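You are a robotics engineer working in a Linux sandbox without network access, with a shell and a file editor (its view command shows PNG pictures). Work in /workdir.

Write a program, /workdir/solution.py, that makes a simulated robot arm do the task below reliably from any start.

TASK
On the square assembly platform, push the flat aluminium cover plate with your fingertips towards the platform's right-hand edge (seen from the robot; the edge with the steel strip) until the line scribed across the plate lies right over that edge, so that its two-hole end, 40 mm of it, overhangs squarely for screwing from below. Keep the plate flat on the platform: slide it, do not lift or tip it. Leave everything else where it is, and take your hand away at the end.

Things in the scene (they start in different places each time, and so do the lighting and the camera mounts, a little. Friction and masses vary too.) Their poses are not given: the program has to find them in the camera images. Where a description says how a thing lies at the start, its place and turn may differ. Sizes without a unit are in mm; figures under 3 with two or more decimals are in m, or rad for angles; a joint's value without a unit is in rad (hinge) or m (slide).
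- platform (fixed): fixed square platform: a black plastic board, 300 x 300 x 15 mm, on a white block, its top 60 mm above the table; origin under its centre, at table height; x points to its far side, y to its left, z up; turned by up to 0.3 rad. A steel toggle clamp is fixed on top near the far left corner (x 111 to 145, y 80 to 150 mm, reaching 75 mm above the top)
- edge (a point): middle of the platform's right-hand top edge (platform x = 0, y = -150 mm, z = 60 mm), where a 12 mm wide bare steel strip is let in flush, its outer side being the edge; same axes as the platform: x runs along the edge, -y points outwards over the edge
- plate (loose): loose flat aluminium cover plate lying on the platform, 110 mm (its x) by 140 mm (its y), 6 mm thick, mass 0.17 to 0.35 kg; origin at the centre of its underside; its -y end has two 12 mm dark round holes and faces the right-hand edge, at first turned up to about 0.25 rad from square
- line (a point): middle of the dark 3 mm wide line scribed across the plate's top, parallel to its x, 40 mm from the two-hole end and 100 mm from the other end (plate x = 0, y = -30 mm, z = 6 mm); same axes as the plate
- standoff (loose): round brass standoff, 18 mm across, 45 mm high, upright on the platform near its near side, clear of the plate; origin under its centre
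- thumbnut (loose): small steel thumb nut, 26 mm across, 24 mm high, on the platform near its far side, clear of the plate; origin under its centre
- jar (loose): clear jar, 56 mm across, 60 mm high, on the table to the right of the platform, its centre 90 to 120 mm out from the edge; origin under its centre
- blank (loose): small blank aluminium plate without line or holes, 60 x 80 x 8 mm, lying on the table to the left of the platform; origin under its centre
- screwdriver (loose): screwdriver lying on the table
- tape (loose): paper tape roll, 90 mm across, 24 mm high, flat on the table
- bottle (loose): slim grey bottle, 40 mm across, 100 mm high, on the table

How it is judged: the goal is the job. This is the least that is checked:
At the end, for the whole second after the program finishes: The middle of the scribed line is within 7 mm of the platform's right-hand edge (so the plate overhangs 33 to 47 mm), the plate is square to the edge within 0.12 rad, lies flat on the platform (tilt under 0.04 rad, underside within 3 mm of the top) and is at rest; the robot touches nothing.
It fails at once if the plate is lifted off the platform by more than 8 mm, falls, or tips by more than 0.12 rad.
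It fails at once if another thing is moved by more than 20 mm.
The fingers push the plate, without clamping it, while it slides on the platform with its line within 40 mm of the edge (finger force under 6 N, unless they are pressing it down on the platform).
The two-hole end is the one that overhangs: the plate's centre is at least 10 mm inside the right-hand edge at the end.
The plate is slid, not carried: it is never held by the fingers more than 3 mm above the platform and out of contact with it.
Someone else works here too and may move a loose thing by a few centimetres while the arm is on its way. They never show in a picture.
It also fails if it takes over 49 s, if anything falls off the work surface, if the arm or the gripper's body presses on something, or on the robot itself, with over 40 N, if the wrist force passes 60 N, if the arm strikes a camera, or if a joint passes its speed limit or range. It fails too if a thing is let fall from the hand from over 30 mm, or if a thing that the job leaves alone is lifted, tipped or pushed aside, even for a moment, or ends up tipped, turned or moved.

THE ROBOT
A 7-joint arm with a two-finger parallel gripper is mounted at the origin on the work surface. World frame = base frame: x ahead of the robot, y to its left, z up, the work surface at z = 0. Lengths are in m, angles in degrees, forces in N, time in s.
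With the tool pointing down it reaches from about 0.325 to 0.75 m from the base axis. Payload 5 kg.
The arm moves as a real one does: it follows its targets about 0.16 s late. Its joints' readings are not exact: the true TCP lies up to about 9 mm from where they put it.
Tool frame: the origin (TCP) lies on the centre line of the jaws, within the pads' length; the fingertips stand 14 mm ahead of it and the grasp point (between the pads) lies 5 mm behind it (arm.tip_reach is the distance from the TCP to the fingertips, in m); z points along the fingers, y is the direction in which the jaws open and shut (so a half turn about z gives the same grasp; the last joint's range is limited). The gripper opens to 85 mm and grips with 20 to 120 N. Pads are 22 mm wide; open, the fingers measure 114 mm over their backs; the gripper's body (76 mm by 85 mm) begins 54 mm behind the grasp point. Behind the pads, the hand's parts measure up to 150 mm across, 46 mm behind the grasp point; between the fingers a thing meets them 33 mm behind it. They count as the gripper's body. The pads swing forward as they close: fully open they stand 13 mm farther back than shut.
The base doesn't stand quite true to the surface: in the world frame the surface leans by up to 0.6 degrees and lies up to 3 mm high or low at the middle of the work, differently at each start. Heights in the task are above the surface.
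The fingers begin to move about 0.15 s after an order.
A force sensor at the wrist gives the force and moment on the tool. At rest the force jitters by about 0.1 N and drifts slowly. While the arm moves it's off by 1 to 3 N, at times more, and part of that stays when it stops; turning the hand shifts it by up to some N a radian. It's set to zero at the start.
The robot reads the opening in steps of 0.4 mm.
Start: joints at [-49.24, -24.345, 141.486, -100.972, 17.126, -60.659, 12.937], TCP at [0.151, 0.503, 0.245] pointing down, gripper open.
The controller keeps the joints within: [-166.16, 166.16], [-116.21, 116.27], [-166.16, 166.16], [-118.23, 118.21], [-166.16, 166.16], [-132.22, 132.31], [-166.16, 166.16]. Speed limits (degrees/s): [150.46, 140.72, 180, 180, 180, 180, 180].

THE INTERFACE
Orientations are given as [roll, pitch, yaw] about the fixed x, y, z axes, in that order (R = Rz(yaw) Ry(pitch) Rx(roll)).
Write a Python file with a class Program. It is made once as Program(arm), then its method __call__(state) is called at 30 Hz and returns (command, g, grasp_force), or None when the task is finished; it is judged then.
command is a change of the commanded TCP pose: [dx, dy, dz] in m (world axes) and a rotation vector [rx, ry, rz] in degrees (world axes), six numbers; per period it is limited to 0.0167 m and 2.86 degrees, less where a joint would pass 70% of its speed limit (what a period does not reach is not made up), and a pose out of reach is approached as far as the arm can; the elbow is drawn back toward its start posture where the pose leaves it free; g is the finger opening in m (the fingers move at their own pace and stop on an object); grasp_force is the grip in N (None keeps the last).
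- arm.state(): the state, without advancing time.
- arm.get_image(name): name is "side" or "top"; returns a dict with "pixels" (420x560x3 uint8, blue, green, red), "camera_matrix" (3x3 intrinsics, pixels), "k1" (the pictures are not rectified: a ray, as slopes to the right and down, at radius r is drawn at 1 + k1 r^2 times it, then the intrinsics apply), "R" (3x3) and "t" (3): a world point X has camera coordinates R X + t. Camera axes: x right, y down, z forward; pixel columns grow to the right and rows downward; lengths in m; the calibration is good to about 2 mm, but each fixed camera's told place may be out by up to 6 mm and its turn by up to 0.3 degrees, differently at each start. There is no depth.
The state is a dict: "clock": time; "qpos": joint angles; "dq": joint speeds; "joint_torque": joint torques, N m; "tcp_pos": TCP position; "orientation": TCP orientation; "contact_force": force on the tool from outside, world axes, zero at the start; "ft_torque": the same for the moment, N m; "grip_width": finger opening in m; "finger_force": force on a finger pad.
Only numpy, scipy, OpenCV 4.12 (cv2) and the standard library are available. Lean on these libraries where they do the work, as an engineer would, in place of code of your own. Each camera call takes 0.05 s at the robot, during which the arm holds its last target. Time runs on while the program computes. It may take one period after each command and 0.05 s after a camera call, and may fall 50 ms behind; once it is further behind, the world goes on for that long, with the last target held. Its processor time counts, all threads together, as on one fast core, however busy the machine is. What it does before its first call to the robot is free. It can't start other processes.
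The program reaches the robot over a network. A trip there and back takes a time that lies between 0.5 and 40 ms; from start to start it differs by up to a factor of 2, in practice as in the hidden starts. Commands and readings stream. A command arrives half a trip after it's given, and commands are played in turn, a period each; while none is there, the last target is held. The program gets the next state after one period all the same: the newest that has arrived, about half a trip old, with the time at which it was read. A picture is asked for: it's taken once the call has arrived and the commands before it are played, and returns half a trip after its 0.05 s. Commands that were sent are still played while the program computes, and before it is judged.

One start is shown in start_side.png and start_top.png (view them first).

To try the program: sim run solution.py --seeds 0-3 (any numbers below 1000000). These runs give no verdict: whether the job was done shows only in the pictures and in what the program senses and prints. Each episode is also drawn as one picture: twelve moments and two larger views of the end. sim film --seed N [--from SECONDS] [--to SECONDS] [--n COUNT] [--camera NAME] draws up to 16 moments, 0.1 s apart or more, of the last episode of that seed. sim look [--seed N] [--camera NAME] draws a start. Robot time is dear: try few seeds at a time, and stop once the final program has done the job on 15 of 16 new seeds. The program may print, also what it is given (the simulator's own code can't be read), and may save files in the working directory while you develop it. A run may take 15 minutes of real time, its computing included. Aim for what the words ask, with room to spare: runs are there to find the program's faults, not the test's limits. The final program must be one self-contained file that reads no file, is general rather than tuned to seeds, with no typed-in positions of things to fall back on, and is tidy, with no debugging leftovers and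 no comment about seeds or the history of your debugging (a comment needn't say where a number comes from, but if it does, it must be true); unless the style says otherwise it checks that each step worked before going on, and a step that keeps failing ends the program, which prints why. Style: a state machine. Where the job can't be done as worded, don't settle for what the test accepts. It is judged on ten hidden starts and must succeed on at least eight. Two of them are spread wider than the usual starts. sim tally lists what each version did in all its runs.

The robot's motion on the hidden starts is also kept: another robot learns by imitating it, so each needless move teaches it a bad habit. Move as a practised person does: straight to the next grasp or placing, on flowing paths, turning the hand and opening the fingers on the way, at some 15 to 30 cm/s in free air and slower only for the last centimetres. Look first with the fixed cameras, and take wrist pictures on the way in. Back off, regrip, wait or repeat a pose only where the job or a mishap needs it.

View /workdir/start_side.png

View /workdir/start_top.png

```bash
cd /workdir; ls -la; sim --help; sim run --help; sim look --help; sim film --help; nproc; python3 -V
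```

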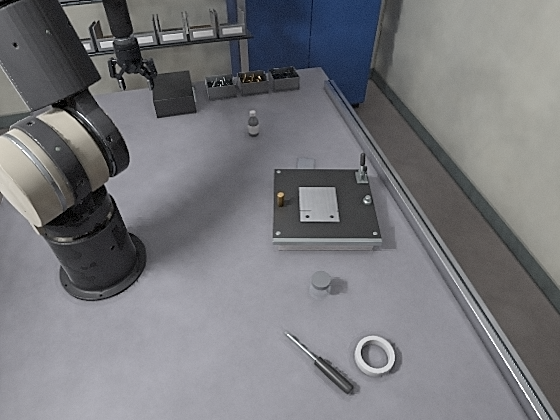

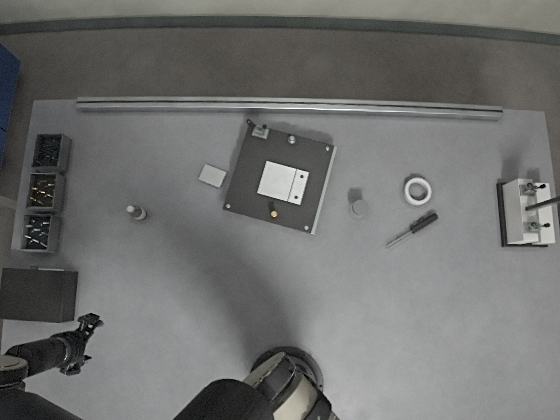

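```text
total 640
drwxr-xr-x  3 agent agent   4096 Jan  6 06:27 .
drwxr-xr-x 23 root  root    4096 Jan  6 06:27 ..
drwxr-xr-x  2 agent agent   4096 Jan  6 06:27 pics
-rw-r--r--  1 agent agent 336557 Jan  1  1970 start_side.png
-rw-r--r--  1 agent agent 300161 Jan  1  1970 start_top.png
usage: sim [-h] {run,look,film,tally} ...

positional arguments:
  {run,look,film,tally}

options:
  -h, --help            show this help message and exit
usage: sim run [-h] [--seeds SEEDS] [--film] program

positional arguments:
  program

options:
  -h, --help     show this help message and exit
  --seeds SEEDS
  --film
usage: sim look [-h] [--seed SEED] [--camera CAMERA]

options:
  -h, --help       show this help message and exit
  --seed SEED
  --camera CAMERA
usage: sim film [-h] [--seed SEED] [--from START] [--to STOP] [--n N]
                [--camera CAMERA]

options:
  -h, --help       show this help message and exit
  --seed SEED
  --from START
  --to STOP
  --n N
  --camera CAMERA
4
Python 3.13.15
```

```bash
cd /workdir; mkdir -p data; cat > grab.py <<'E'
import pickle, numpy as np, time, os
class Program:
    def __init__(s, arm):
        s.arm=arm
    def __call__(s, st):
        d={'st':st,'tip':s.arm.tip_reach}
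        for n in ('top','side'):
            d[n]=s.arm.get_image(n)
        d['top2']=s.arm.get_image('top')
        k=len(os.listdir('/workdir/data'))
        pickle.dump(d,open(f'/workdir/data/g{k}_{os.getpid()}.pkl','wb'))
        print(st, s.arm.tip_reach, [a for a in dir(s.arm) if a[0]!='_'])
        for n in ('top','side'):
            i=d[n]; print(n,i['camera_matrix'],i['k1'],i['R'],-np.array(i['R']).T@i['t'])
        return None
E
sim run grab.py --seeds 0-1; ls data pics; sim tally
```

```text
seed 0: ran (1.46 s)
  peaks (forces smoothed over 0.04 s; joint_speed as a share of its limit): {'wrist_N': 0.02, 'joint_speed': 0.0}
  printed:
    {'clock': 0.0, 'qpos': array([ -49.23966601,  -24.36985093,  141.4950549 , -100.97491207,
             17.12847417,  -60.65888519,   12.93758595]), 'dq': array([-0.11527171, -0.05423035, -0.11324747,  0.03707473,  0.05489823,
            0.15612091,  0.01842709]), 'joint_torque': array([-1.48148092e-01,  5.59215739e+01, -1.15668703e+01,  2.66984234e+01,
           -1.46945962e+00, -7.57815114e-02,  9.40405392e-03]), 'tcp_pos': array([0.15099719, 0.50271471, 0.24513355]), 'orientation': array([1.79980846e+02, 2.28753745e-02, 7.32846819e+01]), 'contact_force': array([0., 0., 0.]), 'ft_torque': array([-0.0026872 , -0.00173818, -0.00404198]), 'finger_force': 0.0, 'grip_width': 0.085426} 0.014 ['Unreachable', 'get_image', 'state', 'tip_reach']
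    top [[371.52351265   0.         275.79565345]
     [  0.         371.52351265 216.48200787]
     [  0.           0.           1.        ]] -0.0931314848837005 [[-0.02462902 -0.99966611 -0.00781598]
     [-0.97551579  0.02574174 -0.21841773]
     [ 0.218546    0.00224519 -0.97582406]] [0.29160503 0.01146367 1.18608981]
    side [[394.98346329   0.         283.05409586]
     [  0.         394.98346329 206.61617246]
     [  0.           0.           1.        ]] -0.05931247041693126 [[ 0.95436853 -0.29861401  0.00322183]
     [-0.2117554  -0.68429749 -0.69777976]
     [ 0.21057151  0.66525681 -0.71630512]] [ 0.3027632  -0.74125336  0.88518447]
seed 1: ran (1.45 s)
  peaks (forces smoothed over 0.04 s; joint_speed as a share of its limit): {'wrist_N': 0.03, 'joint_speed': 0.0}
  printed:
    {'clock': 0.0, 'qpos': array([ -49.23926132,  -24.36977439,  141.49499698, -100.97506434,
             17.12855782,  -60.65856652,   12.93733973]), 'dq': array([-0.09538292,  0.00315995,  0.12977407,  0.09582608,  0.05788033,
            0.08267163,  0.05971041]), 'joint_torque': array([-7.72428664e-01,  5.59890899e+01, -1.17295208e+01,  2.67563768e+01,
           -1.88766757e+00, -4.85954092e-02,  9.22913787e-03]), 'tcp_pos': array([0.15099395, 0.50271643, 0.24513325]), 'orientation': array([1.79980987e+02, 2.26567885e-02, 7.32852000e+01]), 'contact_force': array([0., 0., 0.]), 'ft_torque': array([ 0.00398866, -0.00912588,  0.00269998]), 'finger_force': 0.0, 'grip_width': 0.085426} 0.014 ['Unreachable', 'get_image', 'state', 'tip_reach']
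    top [[371.52351265   0.         275.79565345]
     [  0.         371.52351265 216.48200787]
     [  0.           0.           1.        ]] -0.0931314848837005 [[-3.91484592e-02 -9.99193571e-01 -8.92220369e-03]
     [-9.75105795e-01  4.01519747e-02 -2.18074546e-01]
     [ 2.18256928e-01  1.62810073e-04 -9.75891329e-01]] [0.28388021 0.02929892 1.2064777 ]
    side [[394.98346329   0.         283.05409586]
     [  0.         394.98346329 206.61617246]
     [  0.           0.           1.        ]] -0.05931247041693126 [[ 0.94614781 -0.3225861  -0.02724929]
     [-0.25326946 -0.68515172 -0.68295074]
     [ 0.20164052  0.65307376 -0.729956  ]] [ 0.30965037 -0.72149126  0.90331135]
2 run
data:
g0_865.pkl
g1_864.pkl

pics:
version 1, grab.py: 2 runs, on seeds 0-1; peak wrist force 0 N, highest fall 0 mm, largest shift of a thing to be left alone 0 mm
The program as it stands hasn't run.
```

```bash
cd /workdir; for s in 2 3 4 5; do sim look --seed $s; done; sim run grab.py --seeds 2-13 | grep -E "^seed"; ls pics data
```

```text
picture: /workdir/pics/look_1.png
picture: /workdir/pics/look_2.png
picture: /workdir/pics/look_3.png
picture: /workdir/pics/look_4.png
seed 2: ran (1.45 s)
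seed 3: ran (1.45 s)
seed 4: ran (1.45 s)
seed 5: ran (1.45 s)
seed 6: ran (1.45 s)
seed 7: ran (1.45 s)
seed 8: ran (1.45 s)
seed 9: ran (1.45 s)
seed 10: ran (1.45 s)
seed 11: ran (1.45 s)
seed 12: ran (1.45 s)
seed 13: ran (1.45 s)
data:
g0_865.pkl
g10_2299.pkl
g11_2296.pkl
g12_2293.pkl
g13_2302.pkl
g1_864.pkl
g2_1325.pkl
g3_1328.pkl
g4_1326.pkl
g5_1327.pkl
g6_1812.pkl
g7_1814.pkl
g8_1809.pkl
g9_1818.pkl

pics:
look_1.png
look_2.png
look_3.png
look_4.png
```

```bash
cd /workdir; cat > viz.py <<'E'
import pickle,glob,cv2,numpy as np
def proj(c,P):
    q=np.asarray(P)@np.array(c['R']).T+c['t']; s=q[...,:2]/q[...,2:]
    s=s*(1+c['k1']*(s**2).sum(-1,keepdims=True)); K=np.array(c['camera_matrix'])
    return s*[K[0,0],K[1,1]]+K[:2,2]
fs=sorted(glob.glob('data/g*.pkl'),key=lambda f:int(f[6:].split('_')[0]))
if __name__=='__main__':
  for n in('top','side'):
    T=[]
    for f in fs[:12]:
        d=pickle.load(open(f,'rb'));c=d[n]
        u,v=proj(c,[0.56,0,0.06]).astype(int)
        T.append(cv2.resize(c['pixels'][v-80:v+80,u-100:u+100],None,fx=2.5,fy=2.5,interpolation=cv2.INTER_CUBIC))
    cv2.imwrite(f'm_{n}.png',np.vstack([np.hstack(T[i:i+4]) for i in (0,4,8)]))
E
python3 viz.py
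```

View /workdir/m_top.png

View /workdir/m_side.png

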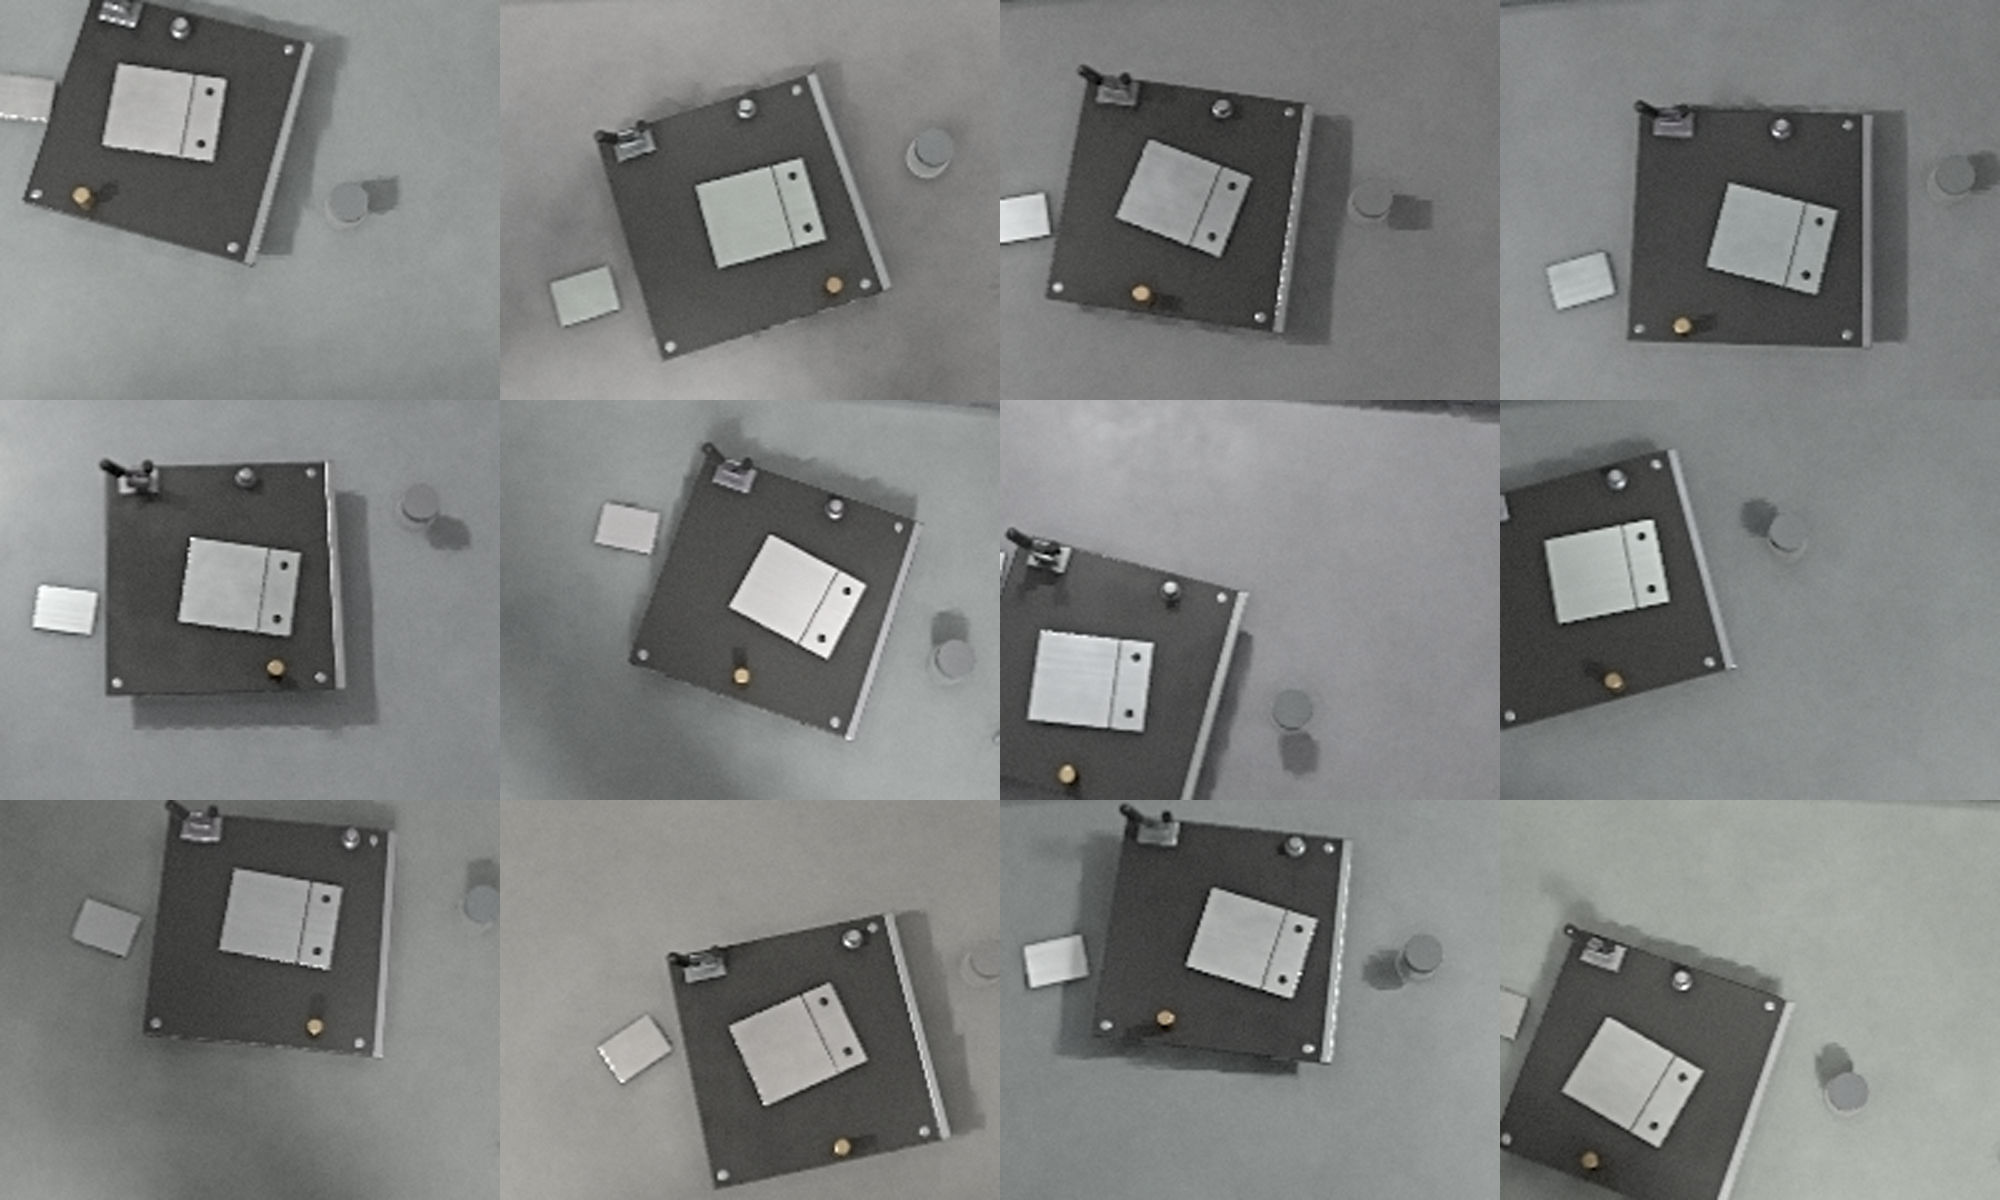

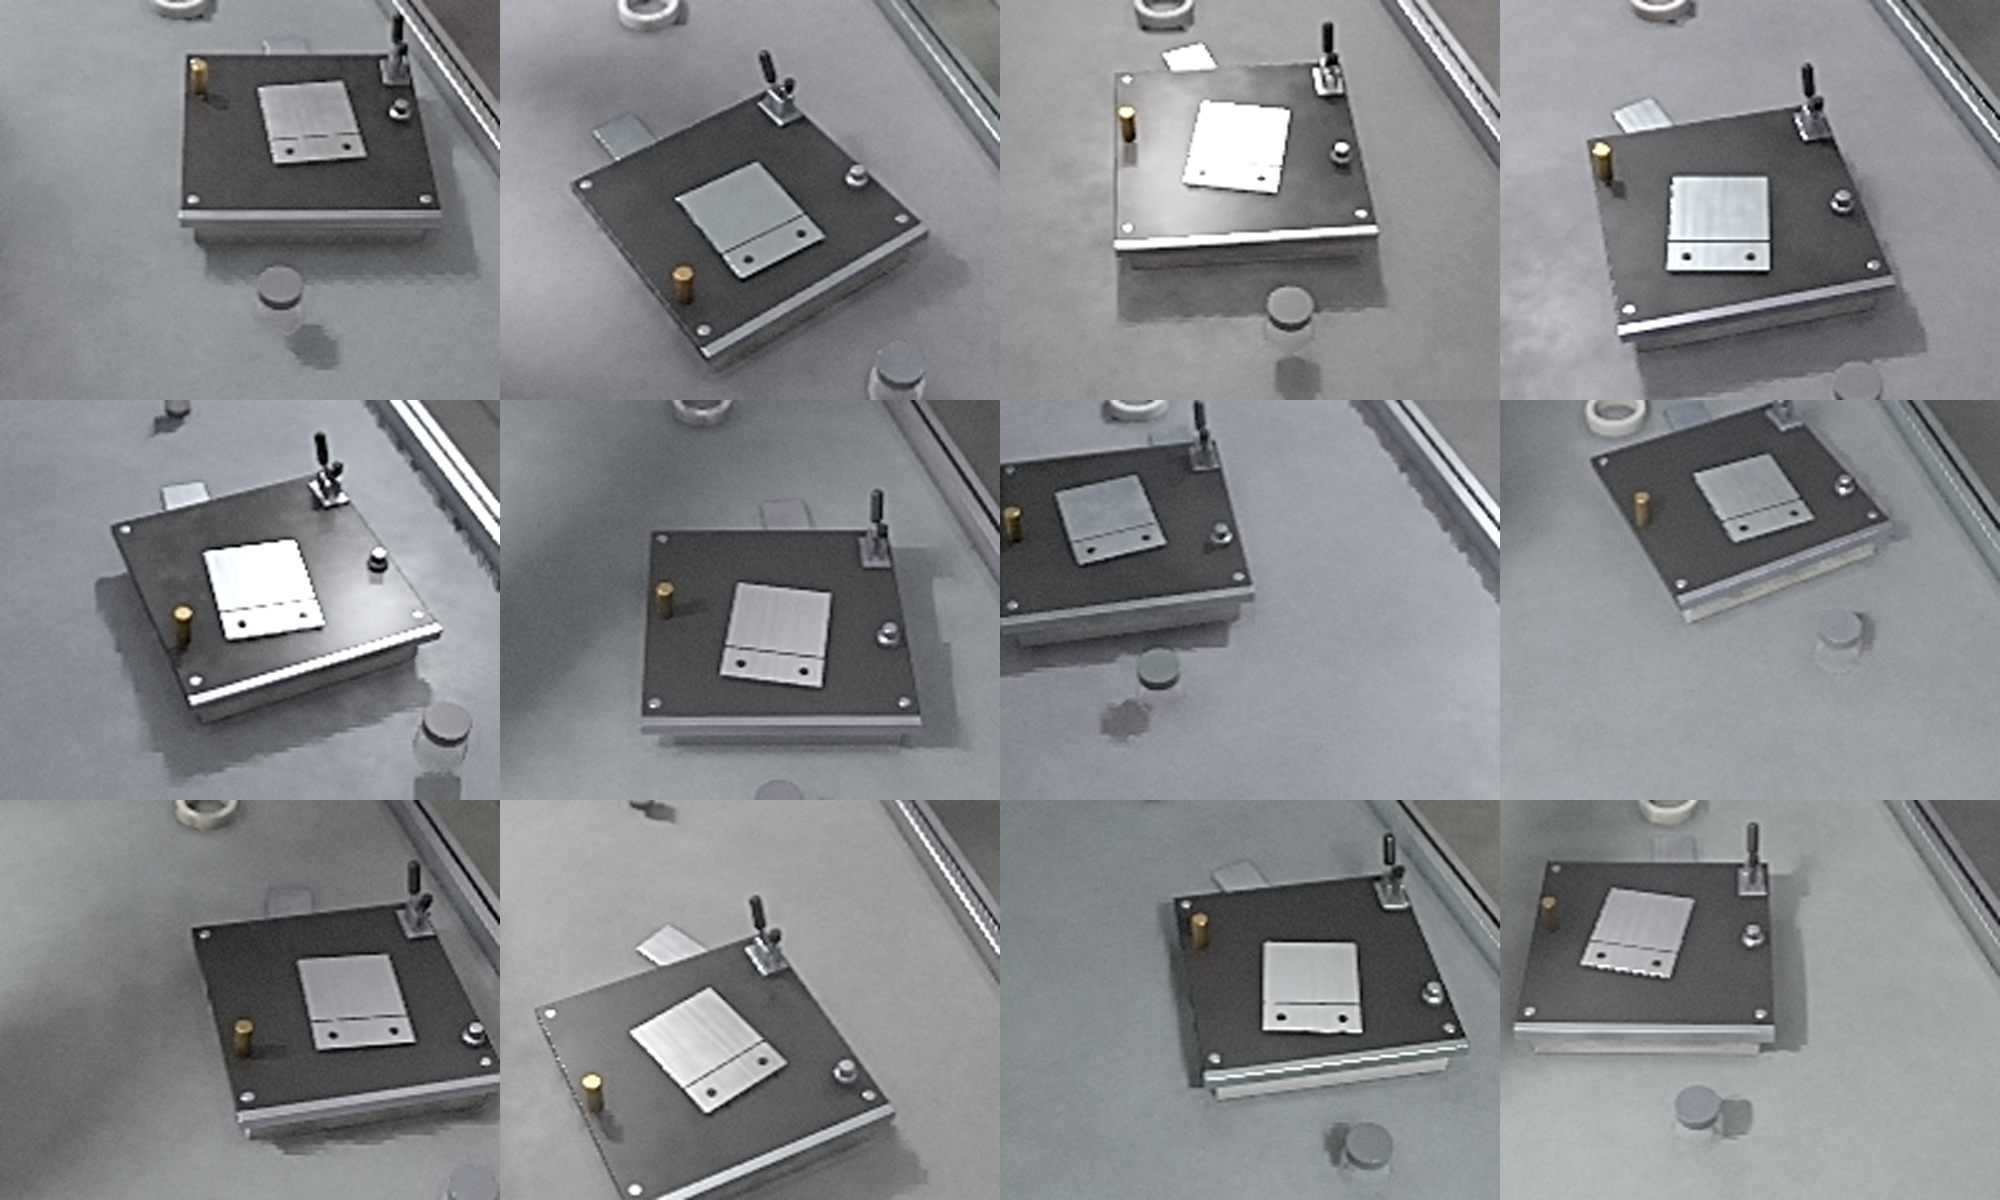

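```bash
cd /workdir; cat > vis.py <<'E'
import cv2
import numpy as np
from scipy.optimize import least_squares

cv2.setNumThreads(1)

# Sizes from the task description, in m.
TOP = 0.060                     # platform top above the table
HALF = 0.150                    # half the platform's side
BOARD = 0.015
STRIP = 0.012
PLATE_HX, PLATE_HY, PLATE_T = 0.055, 0.070, 0.006
LINE_Y = -0.030


def rot(a):
    return np.array([[np.cos(a), -np.sin(a)], [np.sin(a), np.cos(a)]])


def place(pose, xy):
    """Points given in the frame pose = (x, y, turn), in that frame's parent."""
    return np.asarray(xy) @ rot(pose[2]).T + pose[:2]


def compose(a, b):
    return np.append(place(a, b[:2]), a[2] + b[2])


def relative(a, b):
    """Pose b seen from pose a."""
    return np.append((b[:2] - a[:2]) @ rot(a[2]), b[2] - a[2])


class Picture:
    """A camera picture that can be sampled at world points."""

    def __init__(self, shot):
        self.bgr = shot["pixels"]
        self.grey = cv2.cvtColor(self.bgr, cv2.COLOR_BGR2GRAY).astype(np.float32)
        self.K, self.k1 = np.asarray(shot["camera_matrix"]), shot["k1"]
        self.R, self.t = np.asarray(shot["R"]), np.asarray(shot["t"])
        self.eye = -self.R.T @ self.t

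    def sample(self, xy, z, image=None):
        x, y = xy[..., 0].astype(np.float32), xy[..., 1].astype(np.float32)
        u, v, w = (r[0] * x + r[1] * y + (r[2] * z + t) for r, t in zip(self.R.tolist(), self.t.tolist()))
        u, v = u / w, v / w
        bend = 1 + self.k1 * (u * u + v * v)
        col = (self.K[0, 0] * u * bend + self.K[0, 2]).astype(np.float32)
        row = (self.K[1, 1] * v * bend + self.K[1, 2]).astype(np.float32)
        return cv2.remap(self.grey if image is None else image, col, row, cv2.INTER_LINEAR,
                         borderMode=cv2.BORDER_REPLICATE)


def grid(hx, hy, step):
    """Points of a centred grid; columns run along x and rows along y."""
    nx, ny = round(hx / step), round(hy / step)
    return np.stack(np.meshgrid(np.arange(-nx, nx + 1), np.arange(-ny, ny + 1)), -1) * step


def contrast(grey):
    """Local contrast, limited so that glare counts no more than a plain edge."""
    log = np.log(grey + 20).astype(np.float32)
    return np.tanh((cv2.GaussianBlur(log, (0, 0), 0.6) - cv2.GaussianBlur(log, (0, 0), 2.0)) / 0.08)


class Shape:
    """A flat thing's look from above (for searching) and its edges (for measuring).

    An edge is (start, end, kind, depth). Kind "step" is brighter on its left, "line" is a dark
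    line; depth is how far the side face under it reaches down, signed by the side it looks to.
    """

    def __init__(self, paint, hx, hy, step, edges):
        self.step = step
        fine = grid(hx, hy, step)
        offsets = grid(step / 3, step / 3, step / 3).reshape(-1, 2)
        self.template = contrast(np.mean([paint(*np.moveaxis(fine + o, -1, 0)) for o in offsets], 0))
        self.radius = np.hypot(hx, hy)
        rows = []
        for k, (a, b, kind, depth) in enumerate(edges):
            a, b = np.array(a), np.array(b)
            length = np.linalg.norm(b - a)
            normal = rot(np.pi / 2) @ (b - a) / length
            rows += [(*p, *normal, kind == "line", depth, k) for p in np.linspace(a, b, round(length / 0.008))]
        rows = np.array(rows)
        self.point, self.normal = rows[:, :2], rows[:, 2:4]
        self.is_line, self.depth, self.edge = rows[:, 4] > 0, rows[:, 5], rows[:, 6].astype(int)

    def search(self, picture, z, guess, reach, turn):
        """Best match within reach (m) and turn (rad) of the guess."""
        half = self.radius + reach
        view = contrast(picture.sample(place(guess, grid(half, half, self.step)), z))
        mid = (view.shape[0] - 1) / 2
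        n = round(reach / self.step)
        rows, cols = self.template.shape[0] + 2 * n, self.template.shape[1] + 2 * n
        best = (-1.0, guess)
        count = int(np.ceil(turn * self.radius / (2 * self.step)))
        for a in np.linspace(-turn, turn, 2 * count + 1):
            warp = np.column_stack([rot(a), mid - rot(a) @ [(cols - 1) / 2, (rows - 1) / 2]])
            turned = cv2.warpAffine(view, warp, (cols, rows), flags=cv2.INTER_LINEAR | cv2.WARP_INVERSE_MAP)
            _, score, _, at = cv2.minMaxLoc(cv2.matchTemplate(turned, self.template, cv2.TM_CCORR))
            if score > best[0]:
                best = (score, compose(guess, np.append(rot(a) @ (np.array(at) - n) * self.step, a)))
        return best[1]

    def measure(self, picture, z, pose, free_height=False):
        """Fit the edges to the picture. Returns pose, height and the share of each edge that fits."""
        for reach in (0.007, 0.004):
            point, normal = place(pose, self.point), self.normal @ rot(pose[2]).T
            slope = np.sum((point - picture.eye[:2]) * normal, 1) / (z - picture.eye[2])
            # A side face that the camera sees widens the outline or blurs where the edge is.
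            face = np.where(slope * self.depth > 0, -slope * abs(self.depth), 0.0)
            sigma = np.hypot(0.0007, face / 3)
            d = 0.0005
            across = np.arange(-round(reach / d) - 7, round(reach / d) + 8) * d
            centre = (point + normal * (face * self.face_share)[:, None])[:, None] + across[:, None] * normal[:, None]
            along = (normal @ rot(np.pi / 2))[:, None]
            profile = np.mean([picture.sample(centre + s * along, z) for s in (-0.003, 0, 0.003)], 0)
            profile = cv2.GaussianBlur(profile, (7, 1), 1.5)
            step = profile[:, 10:-4] - profile[:, 4:-10]
            line = (profile[:, 14:] + profile[:, :-14]) / 2 - profile[:, 7:-7]
            response = np.where(self.is_line[:, None], line, step)
            peak = response.argmax(1)
            seen = (response.max(1) > 5) & (peak > 0) & (peak < response.shape[1] - 1)
            offset = across[7:-7][peak]
            arm = point - pose[:2]
            jac = np.column_stack([normal, arm[:, 0] * normal[:, 1] - arm[:, 1] * normal[:, 0], -slope])
            prior = np.diag(1 / np.array([0.02, 0.02, 0.2, 0.006 if free_height else 1e-5]))
            A = np.vstack([(jac / sigma[:, None])[seen], prior])
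            b = np.append((offset / sigma)[seen], np.zeros(4))
            x = least_squares(lambda x: A @ x - b, np.zeros(4), lambda x: A.copy(), loss="cauchy",
                              x_scale="jac", xtol=1e-3, ftol=1e-4).x
            pose, z = pose + x[:3], z + x[3]
        self.res=np.where(seen,offset - jac @ x,np.nan)
        fits = seen & (abs(offset - jac @ x) < 0.0008 + 1.5 * sigma)
        return pose, z, np.bincount(self.edge, fits) / np.bincount(self.edge)


def paint_platform(x, y):
    inside = (abs(x) < HALF) & (abs(y) < HALF)
    return np.where(inside, np.where(y < STRIP - HALF, 160.0, 65.0), 110.0)


def paint_plate(x, y):
    inside = (abs(x) < PLATE_HX) & (abs(y) < PLATE_HY)
    return np.where(inside & (abs(y - LINE_Y) > 0.0015), 170.0, 65.0)


PLATFORM = Shape(paint_platform, 0.17, 0.17, 0.004, [
    ((0.14, STRIP - HALF), (-0.14, STRIP - HALF), "step", 0),
    ((-0.14, HALF), (0.09, HALF), "step", BOARD),
    ((-HALF, -0.13), (-HALF, 0.14), "step", BOARD),
    ((HALF, 0.06), (HALF, -0.13), "step", BOARD)])
PLATFORM.face_share=1
PLATE = Shape(paint_plate, 0.066, 0.081, 0.003, [
    ((-0.048, LINE_Y), (0.048, LINE_Y), "line", 0),
    ((0.048, PLATE_HY), (-0.048, PLATE_HY), "step", -PLATE_T),
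    ((-PLATE_HX, 0.063), (-PLATE_HX, -0.063), "step", -PLATE_T),
    ((PLATE_HX, -0.063), (PLATE_HX, 0.063), "step", -PLATE_T),
    ((-0.048, -PLATE_HY), (0.048, -PLATE_HY), "step", -PLATE_T)])
PLATE.face_share=0.5
E
sed -i 's/slope \* self.depth > 0, -slope/slope * self.depth < 0, -slope/' vis.py
cat > t1.py <<'E'
from vis import *
from viz import fs
import pickle,time
np.set_printoptions(precision=2,suppress=True,linewidth=200)
for f in fs:
    d=pickle.load(open(f,'rb'))
    g=np.array([.55,0,0]);out=[]
    for n in('top','side'):
        t=time.process_time()
        p=Picture(d[n])
        P=PLATFORM.search(p,TOP,g,*((.24,.45) if n=='top' else (.03,.02)))
        P,z,q=PLATFORM.measure(p,TOP,P,True); g=P
        r1=[np.nanmedian(PLATFORM.res[PLATFORM.edge==k])*1e3 for k in range(4)]
        t1=time.process_time()
        L=PLATE.search(p,z+PLATE_T,P,.1,.5);t2=time.process_time()
        L,_,q2=PLATE.measure(p,z+PLATE_T,L)
        r2=[np.nanmedian(PLATE.res[PLATE.edge==k])*1e3 for k in range(5)]
        print(n.ljust(4),P*[1e3,1e3,57.3],'%.1f'%(z*1e3),q,np.array(r1),'|',relative(P,L)*[1e3,1e3,57.3],q2,np.array(r2),'%.3f %.3f %.3f'%(t1-t,t2-t1,time.process_time()-t2))
print(d['top'].keys())
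E
OMP_NUM_THREADS=1 python3 t1.py
```

```text
top  [668.92 100.2  -16.94] 45.7 [1.   0.86 0.88 1.  ] [ 0.03  0.01 -0.01 -0.02] | [11.35 12.12  6.49] [1.   0.92 1.   1.   0.08] [ 0.   -1.53 -0.44 -1.07 -2.23] 0.026 0.004 0.003
side [666.26 118.36 -17.04] 40.3 [1. 0. 1. 1.] [ 0.06   nan  0.06 -0.08] | [11.42 11.64  6.59] [0.58 1.   0.   1.   0.5 ] [ 1.39 -1.21 -3.7  -0.16 -1.79] 0.008 0.004 0.003
top  [547.43  14.99  15.37] 52.3 [1.   1.   1.   0.92] [ 0.04 -0.01 -0.37 -3.54] | [ -8.2  -21.85  -2.45] [1. 1. 1. 1. 1.] [-0.02 -0.5   0.02  0.03 -0.53] 0.020 0.003 0.004
side [548.06   0.74  15.11] 60.1 [1. 0. 1. 0.] [0.05  nan 0.05  nan] | [ -6.86 -23.24  -2.55] [1. 1. 1. 1. 1.] [ 0.25  2.5   0.49  0.51 -0.01] 0.007 0.003 0.002
top  [575.16  88.48 -13.97] 45.3 [1.   0.97 1.   1.  ] [-0.1  -0.45  0.04  0.9 ] | [  4.01  -1.42 -12.85] [1.   0.75 1.   1.   1.  ] [ 0.16 -1.73 -0.57 -0.94 -1.29] 0.019 0.003 0.002
side [574.73 101.81 -14.03] 48.2 [1.   0.07 1.   1.  ] [-0.13 -1.34 -0.   -0.04] | [  4.03  -3.83 -12.74] [0.   0.42 0.   1.   1.  ] [ 3.26 -2.99 -2.74 -0.1  -0.24] 0.006 0.003 0.003
top  [533.42   1.55  -7.6 ] 47.4 [1.   1.   1.   0.92] [ 0.07  0.19 -0.24 -1.37] | [-16.77 -23.88 -13.01] [1. 1. 1. 1. 1.] [-0.03 -0.7  -0.01 -0.07 -1.02] 0.019 0.003 0.002
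side [534.87  14.75  -7.26] 43.7 [1.   0.   0.91 1.  ] [-0.1    nan -0.05  0.01] | [-17.95 -22.81 -12.99] [0.75 1.   0.94 0.   1.  ] [ 1.57 -0.26 -0.23 -3.13 -0.45] 0.006 0.003 0.003
top  [593.78  38.9    2.67] 46.7 [1.   1.   0.91 1.  ] [0.03 0.05 0.03 0.06] | [-14.01 -21.1   -9.64] [1.   0.67 1.   1.   1.  ] [ 0.34 -1.85 -0.38 -0.35 -0.89] 0.019 0.003 0.002
side [593.94  50.13   2.9 ] 44.6 [1.   0.03 0.94 1.  ] [-0.03 -1.84  0.13  0.01] | [-13.75 -21.05  -9.65] [0.83 1.   1.   0.12 0.92] [ 1.14  0.18 -0.11 -2.46 -1.12] 0.006 0.003 0.003
top  [577.31 -33.03 -14.7 ] 56.9 [1.   1.   0.88 0.  ] [-0.01  0.14  0.04   nan] | [  0.83 -24.02  -9.24] [1. 1. 1. 1. 1.] [-0.01 -0.44 -0.    0.03 -0.54] 0.019 0.003 0.002
side [581.56 -18.86 -14.37] 42.4 [1. 0. 1. 1.] [-0.15   nan  0.03  0.  ] | [  0.83 -22.78  -9.36] [0.83 1.   1.   0.   1.  ] [ 0.92  0.08 -0.34 -3.41 -0.58] 0.007 0.003 0.002
top  [446.   180.18  -9.25] 46.2 [1.   0.97 0.21 1.  ] [ 0.02 -0.3   0.48  0.32] | [-7.62  9.23  9.27] [1.   1.   1.   0.94 0.  ] [-0.02 -0.57 -0.74 -1.01 -2.43] 0.020 0.003 0.002
side [446.94 202.39  -9.12] 42.6 [1. 0. 1. 1.] [ 0.06   nan -0.04 -0.02] | [-7.82 10.23  9.02] [1.   1.   0.   1.   0.25] [ 0.52 -0.54 -3.09 -0.42 -2.23] 0.007 0.003 0.002
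top  [604.8  202.31   9.68] 50.3 [1. 1. 1. 1.] [ 0.02  0.42  0.07 -1.89] | [ 12.16 -22.64  -3.59] [1.   1.   1.   1.   0.17] [-0.1  -0.4  -0.02 -0.25 -2.11] 0.019 0.003 0.002
side [598.35 196.31   9.74] 60.1 [1.   0.   1.   0.04] [0.02  nan 0.03 1.49] | [ 11.22 -25.27  -3.45] [1.   0.92 0.94 1.   1.  ] [ 0.51  3.01  0.08 -0.07 -0.24] 0.006 0.003 0.002
top  [653.89 -26.95  -4.16] 57.6 [1.   1.   0.53 1.  ] [ 0.13  0.11 -0.23 -1.85] | [17.32 -7.38 -4.86] [1. 1. 1. 1. 1.] [-0.04 -0.73 -0.16 -0.12 -0.52] 0.019 0.003 0.002
side [661.97 -18.32  -4.66] 57.4 [1.   0.   0.85 0.04] [ 0.04   nan  0.08 -2.16] | [14.12 -7.98 -4.71] [0.83 1.   1.   1.   1.  ] [ 0.51  1.23 -0.53 -0.99 -0.24] 0.006 0.003 0.002
top  [500.94 -65.65   9.51] 53.5 [1.   1.   1.   0.92] [-0.03  0.48 -0.04 -2.51] | [ 6.21 10.03 12.02] [1.   0.83 1.   1.   1.  ] [-0.17 -1.55 -0.46 -0.49 -0.4 ] 0.018 0.003 0.002
side [488.31 -64.81   9.7 ] 61.2 [1.   0.07 1.   0.  ] [ 0.01 -0.01 -0.03   nan] | [ 5.37  8.65 12.28] [1. 1. 1. 1. 1.] [ 0.38  1.61  0.59  0.84 -0.09] 0.005 0.003 0.003
top  [650.77  25.89 -11.4 ] 53.2 [1.   1.   0.59 1.  ] [ 0.02  0.36 -0.25 -1.21] | [ -4.34 -33.73 -10.89] [1.  1.  1.  1.  0.5] [-0.05 -0.46  0.01 -0.28 -1.8 ] 0.018 0.003 0.002
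side [648.97  42.03 -10.73] 44.9 [1.   0.03 0.76 1.  ] [-0.01  2.12  0.08 -0.01] | [ -7.08 -33.32 -10.06] [0.92 1.   1.   0.   0.5 ] [ 0.59  0.41 -0.09 -3.68 -1.67] 0.006 0.003 0.002
top  [459.59 130.74 -16.08] 42.4 [1. 1. 1. 1.] [-0.05 -0.45  0.06  0.68] | [-14.11  12.76 -10.52] [1.   1.   1.   0.88 0.83] [-0.04 -0.9  -0.5  -1.45 -1.55] 0.018 0.003 0.003
side [470.46 143.68 -16.05] 45.7 [1. 0. 1. 1.] [-0.01   nan -0.06 -0.05] | [-15.88  11.26 -10.48] [0.42 1.   0.94 1.   0.83] [ 1.88  0.09 -1.96 -0.46 -1.54] 0.006 0.003 0.002
top  [624.86  64.15 -12.31] 44.3 [1.   1.   0.62 1.  ] [-0.    0.25 -0.77 -0.72] | [  0.2  -39.66   9.66] [1.   0.75 1.   1.   0.92] [ 0.14 -1.39 -0.25 -0.29 -1.06] 0.018 0.003 0.002
side [626.01  88.86 -12.24] 43.3 [0.94 0.   1.   1.  ] [ 0.03   nan  0.03 -0.01] | [  0.67 -39.81   9.91] [1.  1.  0.  1.  0.5] [ 0.49 -0.99 -2.85 -0.39 -1.45] 0.006 0.003 0.002
top  [543.2   -5.02  -8.24] 51.1 [1. 1. 1. 1.] [ 0.13  0.04 -0.18 -0.7 ] | [-15.3   12.71 -14.24] [1. 1. 1. 1. 1.] [-0.01 -0.99 -0.51 -0.49 -1.04] 0.019 0.003 0.002
side [534.97   2.02  -8.64] 48.7 [1.   0.   0.97 1.  ] [-0.     nan  0.08 -0.09] | [-16.16  13.75 -13.85] [0.58 1.   1.   0.   0.67] [ 1.52  0.22 -0.28 -3.18 -1.22] 0.006 0.003 0.002
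dict_keys(['pixels', 'camera_matrix', 'k1', 'R', 't'])
/workdir/t1.py:13: RuntimeWarning: All-NaN slice encountered
  r1=[np.nanmedian(PLATFORM.res[PLATFORM.edge==k])*1e3 for k in range(4)]
```

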